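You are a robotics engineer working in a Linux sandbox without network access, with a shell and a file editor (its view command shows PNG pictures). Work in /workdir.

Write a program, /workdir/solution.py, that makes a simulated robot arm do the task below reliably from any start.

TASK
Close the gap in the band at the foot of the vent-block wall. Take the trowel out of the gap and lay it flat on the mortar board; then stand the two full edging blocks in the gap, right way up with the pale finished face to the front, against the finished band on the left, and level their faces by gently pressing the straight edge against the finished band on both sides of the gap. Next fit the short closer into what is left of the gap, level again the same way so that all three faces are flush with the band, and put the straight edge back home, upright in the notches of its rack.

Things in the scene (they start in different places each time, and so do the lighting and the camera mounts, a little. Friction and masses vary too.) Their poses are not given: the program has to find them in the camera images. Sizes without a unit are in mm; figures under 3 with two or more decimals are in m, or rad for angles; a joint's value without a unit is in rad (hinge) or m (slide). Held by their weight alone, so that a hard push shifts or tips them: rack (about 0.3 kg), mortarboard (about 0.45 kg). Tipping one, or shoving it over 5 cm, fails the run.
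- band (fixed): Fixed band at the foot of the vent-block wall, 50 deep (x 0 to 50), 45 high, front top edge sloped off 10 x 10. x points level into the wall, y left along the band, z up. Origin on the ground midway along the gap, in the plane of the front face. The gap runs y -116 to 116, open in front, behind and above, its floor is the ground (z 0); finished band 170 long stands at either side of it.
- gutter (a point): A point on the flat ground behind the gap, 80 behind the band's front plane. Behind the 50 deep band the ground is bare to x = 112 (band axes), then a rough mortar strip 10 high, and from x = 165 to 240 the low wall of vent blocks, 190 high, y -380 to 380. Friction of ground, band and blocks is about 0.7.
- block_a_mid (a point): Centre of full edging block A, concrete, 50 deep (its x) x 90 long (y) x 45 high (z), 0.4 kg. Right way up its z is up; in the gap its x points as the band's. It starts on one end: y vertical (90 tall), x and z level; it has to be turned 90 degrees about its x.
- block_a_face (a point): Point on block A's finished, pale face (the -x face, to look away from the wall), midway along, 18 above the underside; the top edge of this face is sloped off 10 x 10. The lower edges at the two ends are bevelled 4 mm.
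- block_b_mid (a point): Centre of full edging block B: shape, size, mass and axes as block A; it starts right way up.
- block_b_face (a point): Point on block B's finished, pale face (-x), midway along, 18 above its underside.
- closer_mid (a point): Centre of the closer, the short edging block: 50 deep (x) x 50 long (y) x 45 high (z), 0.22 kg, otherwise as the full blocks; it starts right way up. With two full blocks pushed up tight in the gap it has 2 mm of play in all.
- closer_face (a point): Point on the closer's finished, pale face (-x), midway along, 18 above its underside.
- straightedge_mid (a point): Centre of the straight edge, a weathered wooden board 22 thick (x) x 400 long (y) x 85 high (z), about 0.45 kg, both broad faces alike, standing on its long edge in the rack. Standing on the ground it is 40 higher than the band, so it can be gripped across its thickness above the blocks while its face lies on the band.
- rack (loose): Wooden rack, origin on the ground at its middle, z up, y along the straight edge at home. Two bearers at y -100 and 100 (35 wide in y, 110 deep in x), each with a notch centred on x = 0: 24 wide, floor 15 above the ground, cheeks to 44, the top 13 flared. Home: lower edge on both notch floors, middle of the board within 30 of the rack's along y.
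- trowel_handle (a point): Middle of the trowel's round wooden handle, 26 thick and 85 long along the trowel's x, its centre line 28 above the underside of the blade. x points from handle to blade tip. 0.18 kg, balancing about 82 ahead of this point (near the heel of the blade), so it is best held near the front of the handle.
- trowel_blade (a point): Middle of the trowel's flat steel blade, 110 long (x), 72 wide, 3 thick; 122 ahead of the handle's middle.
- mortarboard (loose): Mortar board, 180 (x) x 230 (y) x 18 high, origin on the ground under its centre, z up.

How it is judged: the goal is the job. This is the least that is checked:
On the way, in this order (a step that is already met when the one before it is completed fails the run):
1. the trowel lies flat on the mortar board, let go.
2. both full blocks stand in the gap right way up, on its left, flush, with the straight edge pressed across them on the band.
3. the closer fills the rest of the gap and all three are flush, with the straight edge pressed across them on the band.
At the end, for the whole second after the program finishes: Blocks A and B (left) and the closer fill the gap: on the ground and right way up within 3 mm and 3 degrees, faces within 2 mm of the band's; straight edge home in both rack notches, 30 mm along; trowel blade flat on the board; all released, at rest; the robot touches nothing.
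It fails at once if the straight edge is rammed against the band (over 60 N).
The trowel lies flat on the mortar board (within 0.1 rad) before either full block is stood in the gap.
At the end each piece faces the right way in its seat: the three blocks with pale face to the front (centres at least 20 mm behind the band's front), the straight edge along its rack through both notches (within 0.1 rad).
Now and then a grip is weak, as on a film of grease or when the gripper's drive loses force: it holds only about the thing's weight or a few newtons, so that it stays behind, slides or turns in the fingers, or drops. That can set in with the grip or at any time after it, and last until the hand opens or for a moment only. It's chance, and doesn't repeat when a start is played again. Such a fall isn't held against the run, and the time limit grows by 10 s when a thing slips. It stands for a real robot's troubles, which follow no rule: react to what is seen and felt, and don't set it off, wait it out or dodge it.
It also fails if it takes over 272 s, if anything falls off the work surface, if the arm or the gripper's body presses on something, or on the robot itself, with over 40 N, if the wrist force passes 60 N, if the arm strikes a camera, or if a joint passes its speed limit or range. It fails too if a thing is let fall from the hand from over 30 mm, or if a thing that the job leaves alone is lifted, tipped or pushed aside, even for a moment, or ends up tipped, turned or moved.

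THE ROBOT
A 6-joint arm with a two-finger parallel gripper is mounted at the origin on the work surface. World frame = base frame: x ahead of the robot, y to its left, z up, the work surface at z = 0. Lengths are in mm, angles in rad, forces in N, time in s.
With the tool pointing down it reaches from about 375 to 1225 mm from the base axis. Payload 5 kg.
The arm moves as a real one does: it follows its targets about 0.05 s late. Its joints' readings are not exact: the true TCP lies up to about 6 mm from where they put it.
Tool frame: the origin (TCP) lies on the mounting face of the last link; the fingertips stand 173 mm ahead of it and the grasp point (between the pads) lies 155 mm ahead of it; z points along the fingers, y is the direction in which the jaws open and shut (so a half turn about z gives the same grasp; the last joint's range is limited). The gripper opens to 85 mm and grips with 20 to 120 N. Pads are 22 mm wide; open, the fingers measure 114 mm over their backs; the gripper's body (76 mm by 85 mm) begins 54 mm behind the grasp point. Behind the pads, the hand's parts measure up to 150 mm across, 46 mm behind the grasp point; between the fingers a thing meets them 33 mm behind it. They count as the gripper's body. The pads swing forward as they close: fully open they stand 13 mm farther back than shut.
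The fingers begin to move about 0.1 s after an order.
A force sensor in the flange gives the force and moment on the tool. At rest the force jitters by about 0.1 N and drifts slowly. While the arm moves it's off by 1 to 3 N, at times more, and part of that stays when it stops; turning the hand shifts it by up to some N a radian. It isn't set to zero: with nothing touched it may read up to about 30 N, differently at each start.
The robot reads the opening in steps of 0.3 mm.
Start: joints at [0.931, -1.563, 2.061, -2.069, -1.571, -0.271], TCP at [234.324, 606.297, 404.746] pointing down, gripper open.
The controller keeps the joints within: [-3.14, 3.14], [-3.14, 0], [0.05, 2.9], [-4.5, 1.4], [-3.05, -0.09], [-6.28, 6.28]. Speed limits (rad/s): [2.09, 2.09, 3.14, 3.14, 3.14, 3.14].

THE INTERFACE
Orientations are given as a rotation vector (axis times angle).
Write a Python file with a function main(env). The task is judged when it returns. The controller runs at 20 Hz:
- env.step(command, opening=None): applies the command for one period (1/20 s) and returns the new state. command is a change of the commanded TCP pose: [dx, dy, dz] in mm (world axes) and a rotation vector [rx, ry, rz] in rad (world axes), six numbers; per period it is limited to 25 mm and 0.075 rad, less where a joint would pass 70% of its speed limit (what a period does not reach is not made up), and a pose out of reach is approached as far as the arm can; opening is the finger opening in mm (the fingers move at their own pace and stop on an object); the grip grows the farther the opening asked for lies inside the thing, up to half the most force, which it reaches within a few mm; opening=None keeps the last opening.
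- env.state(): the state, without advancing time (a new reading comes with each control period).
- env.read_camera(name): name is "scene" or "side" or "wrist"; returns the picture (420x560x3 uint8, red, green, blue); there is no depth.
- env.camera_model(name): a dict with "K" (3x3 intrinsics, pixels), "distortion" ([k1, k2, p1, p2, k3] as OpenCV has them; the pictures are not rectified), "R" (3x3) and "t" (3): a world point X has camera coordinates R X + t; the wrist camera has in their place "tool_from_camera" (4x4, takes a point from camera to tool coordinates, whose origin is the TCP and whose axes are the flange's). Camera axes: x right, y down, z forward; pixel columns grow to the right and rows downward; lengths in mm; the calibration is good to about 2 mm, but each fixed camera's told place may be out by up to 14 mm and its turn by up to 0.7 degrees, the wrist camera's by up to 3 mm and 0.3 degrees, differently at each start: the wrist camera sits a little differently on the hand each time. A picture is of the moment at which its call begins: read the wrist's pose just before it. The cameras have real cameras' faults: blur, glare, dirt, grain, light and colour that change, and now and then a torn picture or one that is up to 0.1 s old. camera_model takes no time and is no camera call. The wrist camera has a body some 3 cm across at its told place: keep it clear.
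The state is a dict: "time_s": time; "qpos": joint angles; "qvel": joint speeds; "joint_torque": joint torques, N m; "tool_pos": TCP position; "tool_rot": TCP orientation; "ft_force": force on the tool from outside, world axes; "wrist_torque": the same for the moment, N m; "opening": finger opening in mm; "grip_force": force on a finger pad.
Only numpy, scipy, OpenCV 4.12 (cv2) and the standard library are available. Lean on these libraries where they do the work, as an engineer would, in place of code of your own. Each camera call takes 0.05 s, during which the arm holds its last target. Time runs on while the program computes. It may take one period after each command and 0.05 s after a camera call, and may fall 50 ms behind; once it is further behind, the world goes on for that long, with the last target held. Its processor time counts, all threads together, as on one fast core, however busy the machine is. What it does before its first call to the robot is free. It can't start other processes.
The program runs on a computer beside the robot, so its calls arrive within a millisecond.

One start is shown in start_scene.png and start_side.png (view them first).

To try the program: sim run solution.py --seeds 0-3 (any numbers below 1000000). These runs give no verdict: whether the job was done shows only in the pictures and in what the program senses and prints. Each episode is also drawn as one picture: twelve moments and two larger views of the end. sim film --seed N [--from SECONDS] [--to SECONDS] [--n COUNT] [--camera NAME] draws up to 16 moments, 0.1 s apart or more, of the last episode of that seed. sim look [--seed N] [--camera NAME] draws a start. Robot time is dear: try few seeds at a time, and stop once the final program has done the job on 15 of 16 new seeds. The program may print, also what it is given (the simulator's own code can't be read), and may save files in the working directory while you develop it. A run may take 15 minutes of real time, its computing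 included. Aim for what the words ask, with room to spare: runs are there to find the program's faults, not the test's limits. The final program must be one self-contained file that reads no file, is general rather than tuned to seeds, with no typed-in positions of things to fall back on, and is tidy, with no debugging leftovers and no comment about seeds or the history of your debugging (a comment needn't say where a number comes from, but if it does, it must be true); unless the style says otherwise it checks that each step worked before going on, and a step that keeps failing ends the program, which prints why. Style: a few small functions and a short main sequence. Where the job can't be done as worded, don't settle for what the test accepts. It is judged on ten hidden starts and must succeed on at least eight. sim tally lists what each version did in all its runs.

View /workdir/start_scene.png

View /workdir/start_side.png

```bash
cd /workdir; ls -la; sim --help; sim run --help; sim look --help; sim film --help; nproc; python3 -V
```

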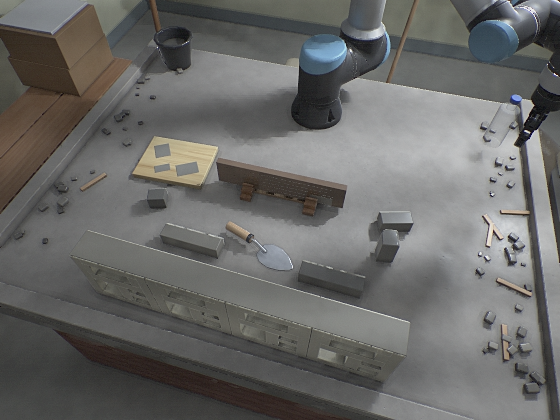

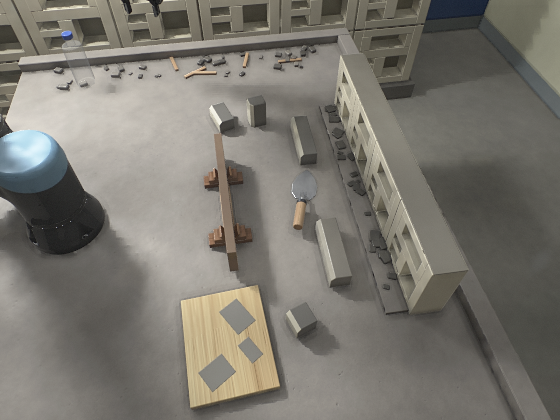

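```text
total 648
drwxr-xr-x  3 agent agent   4096 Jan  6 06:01 .
drwxr-xr-x 23 root  root    4096 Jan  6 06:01 ..
drwxr-xr-x  2 agent agent   4096 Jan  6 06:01 pics
-rw-r--r--  1 agent agent 341523 Jan  1  1970 start_scene.png
-rw-r--r--  1 agent agent 304986 Jan  1  1970 start_side.png
usage: sim [-h] {run,look,film,tally} ...

positional arguments:
  {run,look,film,tally}

options:
  -h, --help            show this help message and exit
usage: sim run [-h] [--seeds SEEDS] [--film] program

positional arguments:
  program

options:
  -h, --help     show this help message and exit
  --seeds SEEDS
  --film
usage: sim look [-h] [--seed SEED] [--camera CAMERA]

options:
  -h, --help       show this help message and exit
  --seed SEED
  --camera CAMERA
usage: sim film [-h] [--seed SEED] [--from START] [--to STOP] [--n N]
                [--camera CAMERA]

options:
  -h, --help       show this help message and exit
  --seed SEED
  --from START
  --to STOP
  --n N
  --camera CAMERA
4
Python 3.13.15
```

```bash
cd /workdir; for s in 0 1 2 3 4 5; do sim look --seed $s; done; sim look --seed 0 --camera wrist; ls pics; sim tally; python3 -c "import cv2,scipy,numpy;print(cv2.__version__,scipy.__version__,numpy.__version__)"; python3 -c "import matplotlib"
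```

```text
picture: /workdir/pics/look_1.png
picture: /workdir/pics/look_2.png
picture: /workdir/pics/look_3.png
picture: /workdir/pics/look_4.png
picture: /workdir/pics/look_5.png
picture: /workdir/pics/look_6.png
picture: /workdir/pics/look_7.png
look_1.png
look_2.png
look_3.png
look_4.png
look_5.png
look_6.png
look_7.png
no runs yet
4.12.0 1.16.1 2.3.5
Traceback (most recent call last):
  File "<string>", line 1, in <module>
    import matplotlib
ModuleNotFoundError: No module named 'matplotlib'
```

```bash
cd /workdir; python3 -c "
import cv2,numpy as np
I=[cv2.imread(f'pics/look_{i}.png') for i in range(1,8)]
print([i.shape for i in I])
cv2.imwrite('m.png',np.vstack([np.hstack(I[0:2]),np.hstack(I[2:4]),np.hstack(I[4:6])]))
"
```

View /workdir/m.png

View /workdir/pics/look_7.png

```text
[(420, 560, 3), (420, 560, 3), (420, 560, 3), (420, 560, 3), (420, 560, 3), (420, 560, 3), (420, 560, 3)]
```

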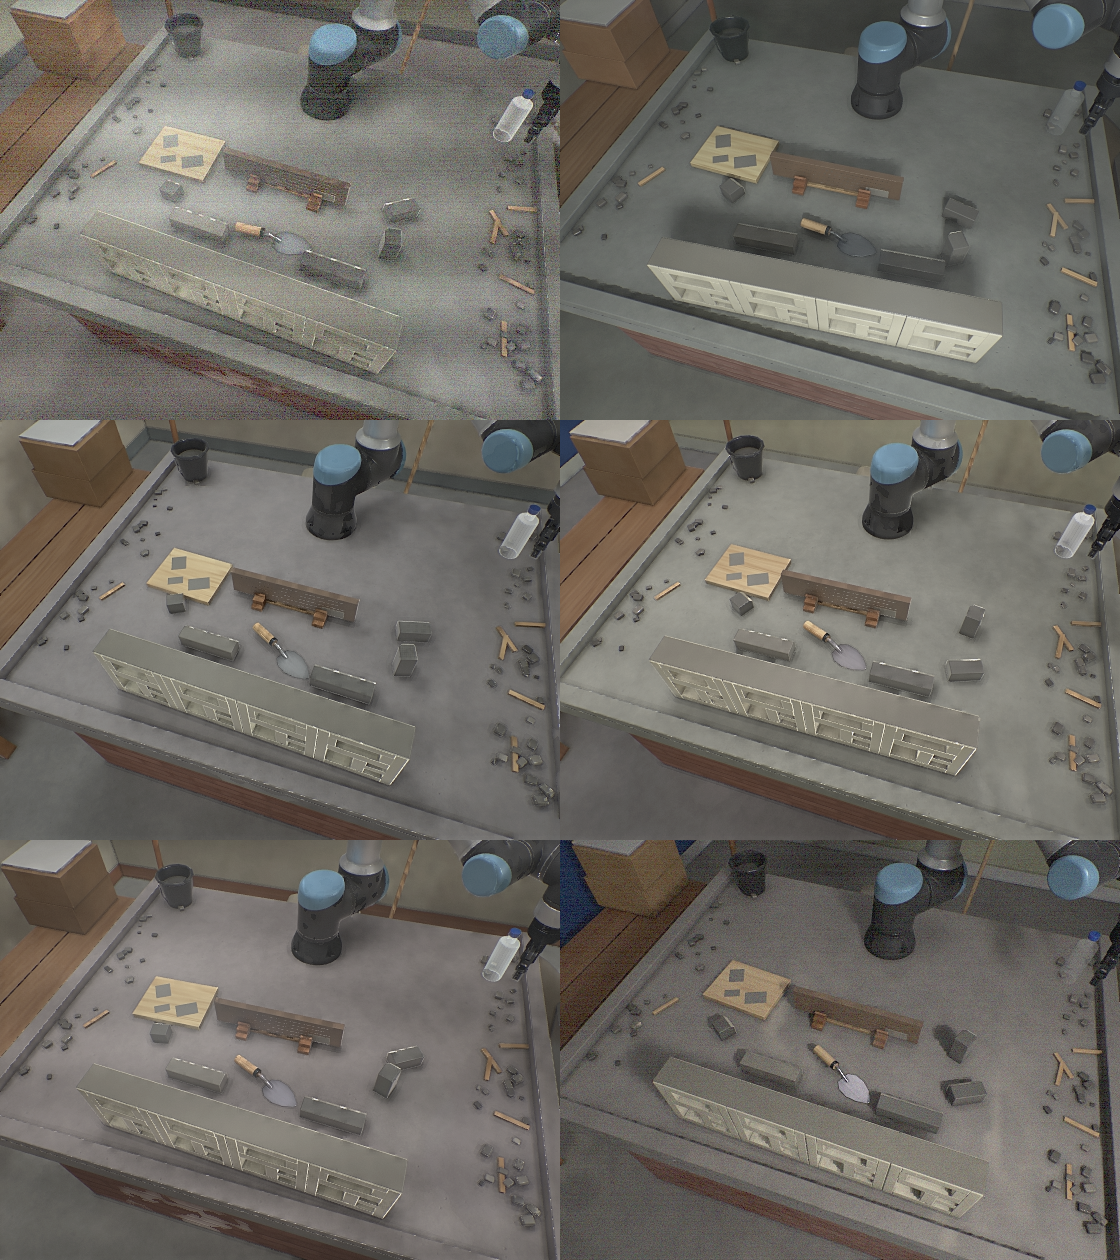

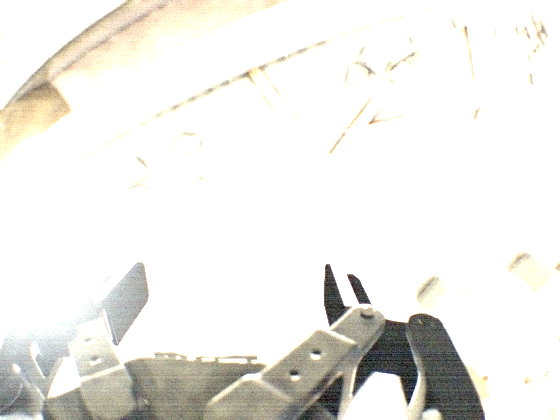

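```bash
cd /workdir; mkdir -p dev data; cat > dev/p0.py <<'E'
import numpy as np, pickle
np.set_printoptions(precision=4,suppress=True)
def main(env):
    print(env.state())
    for c in ("scene","side","wrist"): print(c, env.camera_model(c))
    print([a for a in dir(env) if not a.startswith('_')])
E
sim run dev/p0.py --seeds 0-1
```

```text
seed 0: ran (1.3 s)
  peaks (forces smoothed over 0.04 s; joint_speed as a share of its limit): {'wrist_N': 0.03, 'joint_speed': 0.0}
  printed:
    {'time_s': 0.0, 'qpos': array([ 0.931 , -1.5633,  2.0612, -2.0688, -1.5708, -0.271 ]), 'qvel': array([ 0.0003, -0.0002, -0.0008, -0.0003, -0.0005, -0.0001]), 'joint_torque': array([  0.0047, -41.964 , -41.5159,  -4.1215,  -0.0039,   0.0026]), 'tool_pos': array([234.3246, 606.2921, 404.7419]), 'tool_rot': array([-2.5911, -1.7765, -0.0001]), 'ft_force': array([  9.8519,  18.8415, -31.5535]), 'wrist_torque': array([ 0.4541, -0.574 , -0.2003]), 'grip_force': 0.0, 'opening': 85.408}
    scene {'K': array([[405.6325,   0.    , 279.5   ],
           [  0.    , 405.6325, 209.5   ],
           [  0.    ,   0.    ,   1.    ]]), 'distortion': array([-0.,  0.,  0.,  0.,  0.]), 'R': array([[-0.2983,  0.9544,  0.0125],
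           [ 0.7781,  0.2507, -0.5759],
           [-0.5528, -0.1621, -0.8174]]), 't': array([ 160.6233, -385.2374, 1524.4427])}
    side {'K': array([[428.3912,   0.    , 276.7963],
           [  0.    , 428.3912, 189.9787],
           [  0.    ,   0.    ,   1.    ]]), 'distortion': array([0., 0., 0., 0., 0.]), 'R': array([[ 0.9877, -0.1561, -0.0011],
           [-0.1182, -0.7436, -0.6581],
           [ 0.102 ,  0.6502, -0.7529]]), 't': array([-553.7207,   95.0153, 1135.032 ])}
    wrist {'K': array([[309.2425,   0.    , 279.5   ],
           [  0.    , 310.4325, 209.5   ],
           [  0.    ,   0.    ,   1.    ]]), 'distortion': array([-0.1998,  0.02  ,  0.    ,  0.    ,  0.    ]), 'tool_from_camera': array([[ 0.0004, -0.9617, -0.274 , 68.3785],
           [ 1.    ,  0.0004, -0.    , 23.6438],
           [ 0.0002, -0.274 ,  0.9617, 32.5297],
           [ 0.    ,  0.    ,  0.    ,  1.    ]])}
    ['MotionError', 'camera_model', 'read_camera', 'state', 'step']
seed 1: ran (1.3 s)
  peaks (forces smoothed over 0.04 s; joint_speed as a share of its limit): {'wrist_N': 0.03, 'joint_speed': 0.0}
  printed:
    {'time_s': 0.0, 'qpos': array([ 0.931 , -1.5633,  2.0612, -2.0688, -1.5708, -0.271 ]), 'qvel': array([-0.0002,  0.0002, -0.0007,  0.    ,  0.001 ,  0.0006]), 'joint_torque': array([  0.0061, -41.9729, -41.5125,  -4.1205,   0.0036,   0.0063]), 'tool_pos': array([234.3239, 606.2976, 404.7443]), 'tool_rot': array([-2.5911, -1.7764, -0.0002]), 'ft_force': array([  2.7799, -18.029 ,  -8.1383]), 'wrist_torque': array([-0.1912,  0.0758, -0.2237]), 'grip_force': 0.0, 'opening': 85.408}
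    scene {'K': array([[405.6325,   0.    , 279.5   ],
           [  0.    , 405.6325, 209.5   ],
           [  0.    ,   0.    ,   1.    ]]), 'distortion': array([-0.,  0.,  0.,  0.,  0.]), 'R': array([[-0.2597,  0.9657,  0.0092],
           [ 0.7847,  0.2166, -0.5808],
           [-0.5628, -0.1436, -0.814 ]]), 't': array([ 136.3506, -409.0628, 1492.7277])}
    side {'K': array([[428.3912,   0.    , 276.7963],
           [  0.    , 428.3912, 189.9787],
           [  0.    ,   0.    ,   1.    ]]), 'distortion': array([0., 0., 0., 0., 0.]), 'R': array([[ 0.9825, -0.1852, -0.0213],
           [-0.1548, -0.747 , -0.6466],
           [ 0.1039,  0.6386, -0.7625]]), 't': array([-551.7416,  118.0516, 1137.389 ])}
    wrist {'K': array([[309.2425,   0.    , 279.5   ],
           [  0.    , 310.4325, 209.5   ],
           [  0.    ,   0.    ,   1.    ]]), 'distortion': array([-0.1998,  0.02  ,  0.    ,  0.    ,  0.    ]), 'tool_from_camera': array([[ 0.0004, -0.9617, -0.274 , 68.379 ],
           [ 1.    ,  0.0004, -0.    , 23.6385],
           [ 0.0002, -0.274 ,  0.9617, 32.5318],
           [ 0.    ,  0.    ,  0.    ,  1.    ]])}
    ['MotionError', 'camera_model', 'read_camera', 'state', 'step']
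2 run
```

```bash
cd /workdir; cat > dev/o.py <<'E'
import cv2,numpy as np
K=np.array([[405.6325,0,279.5],[0,405.6325,209.5],[0,0,1]])
cams={1:(np.array([[-0.2983,0.9544,0.0125],[0.7781,0.2507,-0.5759],[-0.5528,-0.1621,-0.8174]]),np.array([160.6233,-385.2374,1524.4427])),
2:(np.array([[-0.2597,0.9657,0.0092],[0.7847,0.2166,-0.5808],[-0.5628,-0.1436,-0.814]]),np.array([136.3506,-409.0628,1492.7277]))}
out=[]
for i,(R,t) in cams.items():
    print(-R.T@t)
    im=cv2.imread(f'pics/look_{i}.png')
    xs=np.arange(1100,200,-1.5); ys=np.arange(650,-650,-1.5)
    X,Y=np.meshgrid(xs,ys,indexing='ij'); P=np.stack([X,Y,0*X+20],-1)@R.T+t; p=P@K.T; p=(p[...,:2]/p[...,2:]).astype('f4')
    o=cv2.remap(im,p,None,cv2.INTER_CUBIC)
    for x in range(300,1100,100): r=int((1100-x)/1.5); cv2.line(o,(0,r),(2000,r),(0,255,255)); cv2.putText(o,str(x),(0,r),0,.4,(0,255,255))
    for y in range(-600,650,100): c=int((650-y)/1.5); cv2.line(o,(c,0),(c,2000),(0,255,255)); cv2.putText(o,str(y),(c,10),0,.4,(0,255,255))
    out.append(o)
cv2.imwrite('m.png',np.vstack(out))
R=np.array([[ 0.9877, -0.1561, -0.0011],[-0.1182, -0.7436, -0.6581],[ 0.102 ,  0.6502, -0.7529]]);print(-R.T@np.array([-553.7207,   95.0153, 1135.032 ]))
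E
python3 dev/o.py
```

View /workdir/m.png

```text
[1190.37907589  190.39230033 1022.21345307]
[1196.50897954  171.28492578  976.24224804]
[ 442.36747985 -753.78023059  916.48606896]
```

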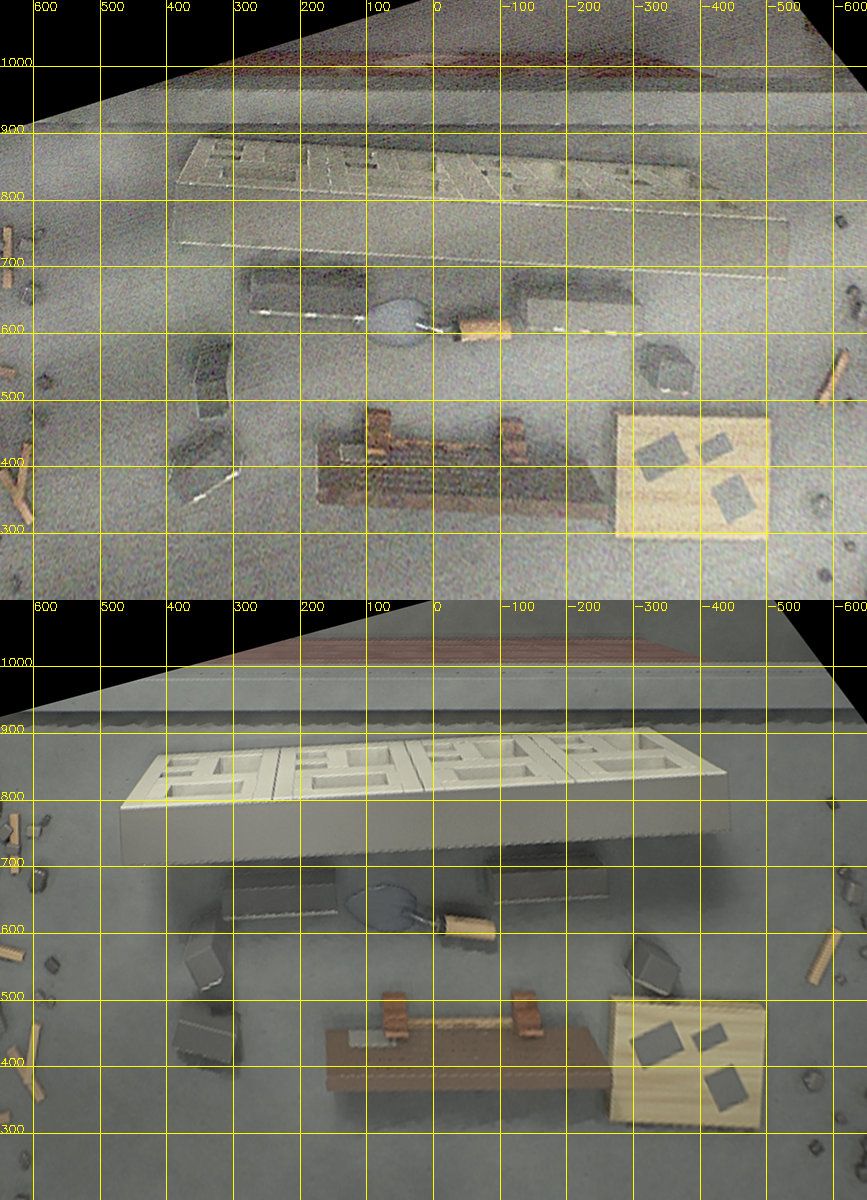

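```bash
cd /workdir; cat > dev/p1.py <<'E'
import numpy as np, pickle, time, os
from scipy.spatial.transform import Rotation as Rot
np.set_printoptions(precision=3,suppress=True)
def down(yaw,tilt=0): return Rot.from_euler('ZYX',[yaw,tilt,np.pi])
def main(env):
    D=[];L=[]
    def pose():
        s=env.state(); return s['tool_pos'].copy(),Rot.from_rotvec(s['tool_rot'])
    def move(p,R):
        p0,R0=pose(); d=np.array(p)-p0; r=(R*R0.inv()).as_rotvec()
        n=int(max(np.linalg.norm(d)/18*1.57,np.linalg.norm(r)/.07*1.57,8))
        u=np.diff(.5-.5*np.cos(np.linspace(0,np.pi,n+1)))
        for k in u: L.append(env.step(np.r_[d*k,r*k]))
        for k in range(5): L.append(env.step(np.zeros(6)))
        print(env.state()['time_s'],pose()[0]-p,env.state()['qpos'],env.state()['ft_force'],env.state()['wrist_torque'])
    def snap(c,n=3):
        s=env.state(); D.append(dict(cam=c,state=s,model=env.camera_model(c),ims=[env.read_camera(c) for _ in range(n)]))
    snap('scene');snap('side');snap('wrist')
    for p,yaw in [((470,350,400),np.pi/2+.8),((420,350,400),np.pi),((500,130,400),np.pi),((500,-130,400),np.pi),((420,-350,400),np.pi),
                  ((480,-400,400),np.pi*1.5),((540,-200,400),np.pi*1.5),((540,200,400),np.pi*1.5),((500,450,300),np.pi*1.5)]:
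        move(p,down(yaw)); snap('wrist')
    pickle.dump((D,L),open(f'/workdir/data/s_{time.time_ns()}_{os.getpid()}.pkl','wb'))
E
sim run dev/p1.py --seeds 0-1; ls data; cat > dev/show.py <<'E'
import sys,pickle,cv2,numpy as np
def grid(I,n=3):
    I=list(I)
    while len(I)%n: I.append(I[0]*0)
    return np.vstack([np.hstack(I[i:i+n]) for i in range(0,len(I),n)])
if __name__=='__main__':
    D,L=pickle.load(open(sys.argv[1],'rb'))
    cv2.imwrite(sys.argv[2],grid([d['ims'][0][...,::-1] for d in D]))
E
i=0; for f in data/s_*; do python3 dev/show.py $f m$i.png; i=$((i+1)); done
```

```text
seed 0: ran (16.39 s, 0.09 s of it while the program computed)
  peaks (forces smoothed over 0.04 s; joint_speed as a share of its limit): {'wrist_N': 1.93, 'joint_speed': 0.59}
  printed:
    2.2 [ 0.02  -0.017 -0.006] [ 0.339 -1.671  2.172 -2.072 -1.571 -2.032] [ -0.803  15.393 -32.387] [ 0.679 -0.252 -0.134]
    3.45 [-0.014  0.006  0.001] [ 0.371 -1.744  2.233 -2.06  -1.571 -2.771] [ -1.904   7.213 -31.505] [ 0.539 -0.025 -0.037]
    4.85 [ 0.013 -0.041 -0.01 ] [-0.089 -1.804  2.278 -2.045 -1.571 -3.231] [ -2.516   7.285 -32.018] [ 0.547 -0.005 -0.047]
    6.35 [-0.005 -0.036 -0.008] [-0.598 -1.804  2.278 -2.045 -1.571 -3.739] [ -1.828   7.773 -31.879] [ 0.557 -0.035 -0.036]
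    7.75 [-0.013 -0.031 -0.009] [-1.019 -1.744  2.233 -2.06  -1.571 -4.16 ] [ -1.607   8.125 -31.856] [ 0.577 -0.05  -0.03 ]
    9.9 [0.009 0.002 0.004] [-0.977 -1.602  2.109 -2.078 -1.571 -5.689] [  9.252  -1.123 -31.631] [ 0.046 -0.021  0.026]
    11.2 [0.012 0.042 0.005] [-0.662 -1.689  2.188 -2.07  -1.571 -5.374] [  9.625  -1.082 -32.248] [ 0.059 -0.033  0.025]
    13.3 [-0.007  0.023 -0.003] [ 0.048 -1.689  2.188 -2.07  -1.571 -4.665] [  9.748  -1.159 -31.822] [ 0.061 -0.042  0.024]
    14.85 [-0.011  0.023 -0.02 ] [ 0.471 -1.415  2.12  -2.276 -1.571 -4.241] [  9.854  -1.151 -31.907] [ 0.063 -0.044  0.02 ]
seed 1: ran (16.36 s, 0.06 s of it while the program computed)
  peaks (forces smoothed over 0.04 s; joint_speed as a share of its limit): {'wrist_N': 1.93, 'joint_speed': 0.59}
  printed:
    2.2583 [ 0.019 -0.019 -0.003] [ 0.339 -1.671  2.172 -2.072 -1.571 -2.032] [  5.189 -10.48   -8.311] [-0.177 -0.094  0.002]
    3.5083 [-0.016  0.007  0.009] [ 0.371 -1.744  2.233 -2.06  -1.571 -2.771] [ 2.333 -6.436 -8.129] [-0.074 -0.147  0.092]
    4.9083 [ 0.019 -0.046 -0.009] [-0.089 -1.804  2.278 -2.045 -1.571 -3.231] [ 2.325 -6.151 -8.052] [-0.068 -0.138  0.087]
    6.4083 [-0.006 -0.041 -0.011] [-0.598 -1.804  2.278 -2.045 -1.571 -3.739] [ 1.549 -6.304 -8.17 ] [-0.071 -0.141  0.096]
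    7.8083 [-0.016 -0.026 -0.018] [-1.019 -1.744  2.233 -2.06  -1.571 -4.16 ] [ 3.042 -6.268 -8.101] [-0.066 -0.145  0.082]
    9.9583 [0.006 0.    0.009] [-0.977 -1.602  2.109 -2.078 -1.571 -5.689] [-7.347 -8.506 -7.59 ] [ 0.08  -0.007 -0.069]
    11.2583 [0.015 0.049 0.018] [-0.662 -1.689  2.188 -2.07  -1.571 -5.374] [-6.57  -8.948 -8.172] [ 0.075 -0.017 -0.059]
    13.3583 [-0.008  0.021 -0.002] [ 0.048 -1.689  2.188 -2.07  -1.571 -4.665] [-6.862 -9.173 -7.936] [ 0.083 -0.006 -0.06 ]
    14.9083 [-0.018  0.029 -0.022] [ 0.471 -1.415  2.12  -2.276 -1.571 -4.241] [-6.811 -8.847 -7.853] [ 0.084 -0.018 -0.064]
seed 0 drawn, picture: /workdir/pics/film_4_0.png
seed 1 drawn, picture: /workdir/pics/film_4_1.png
2 run
s_1799215531749269691_1348.pkl
s_1799215536367705243_1349.pkl
```

View /workdir/m0.png

View /workdir/m1.png

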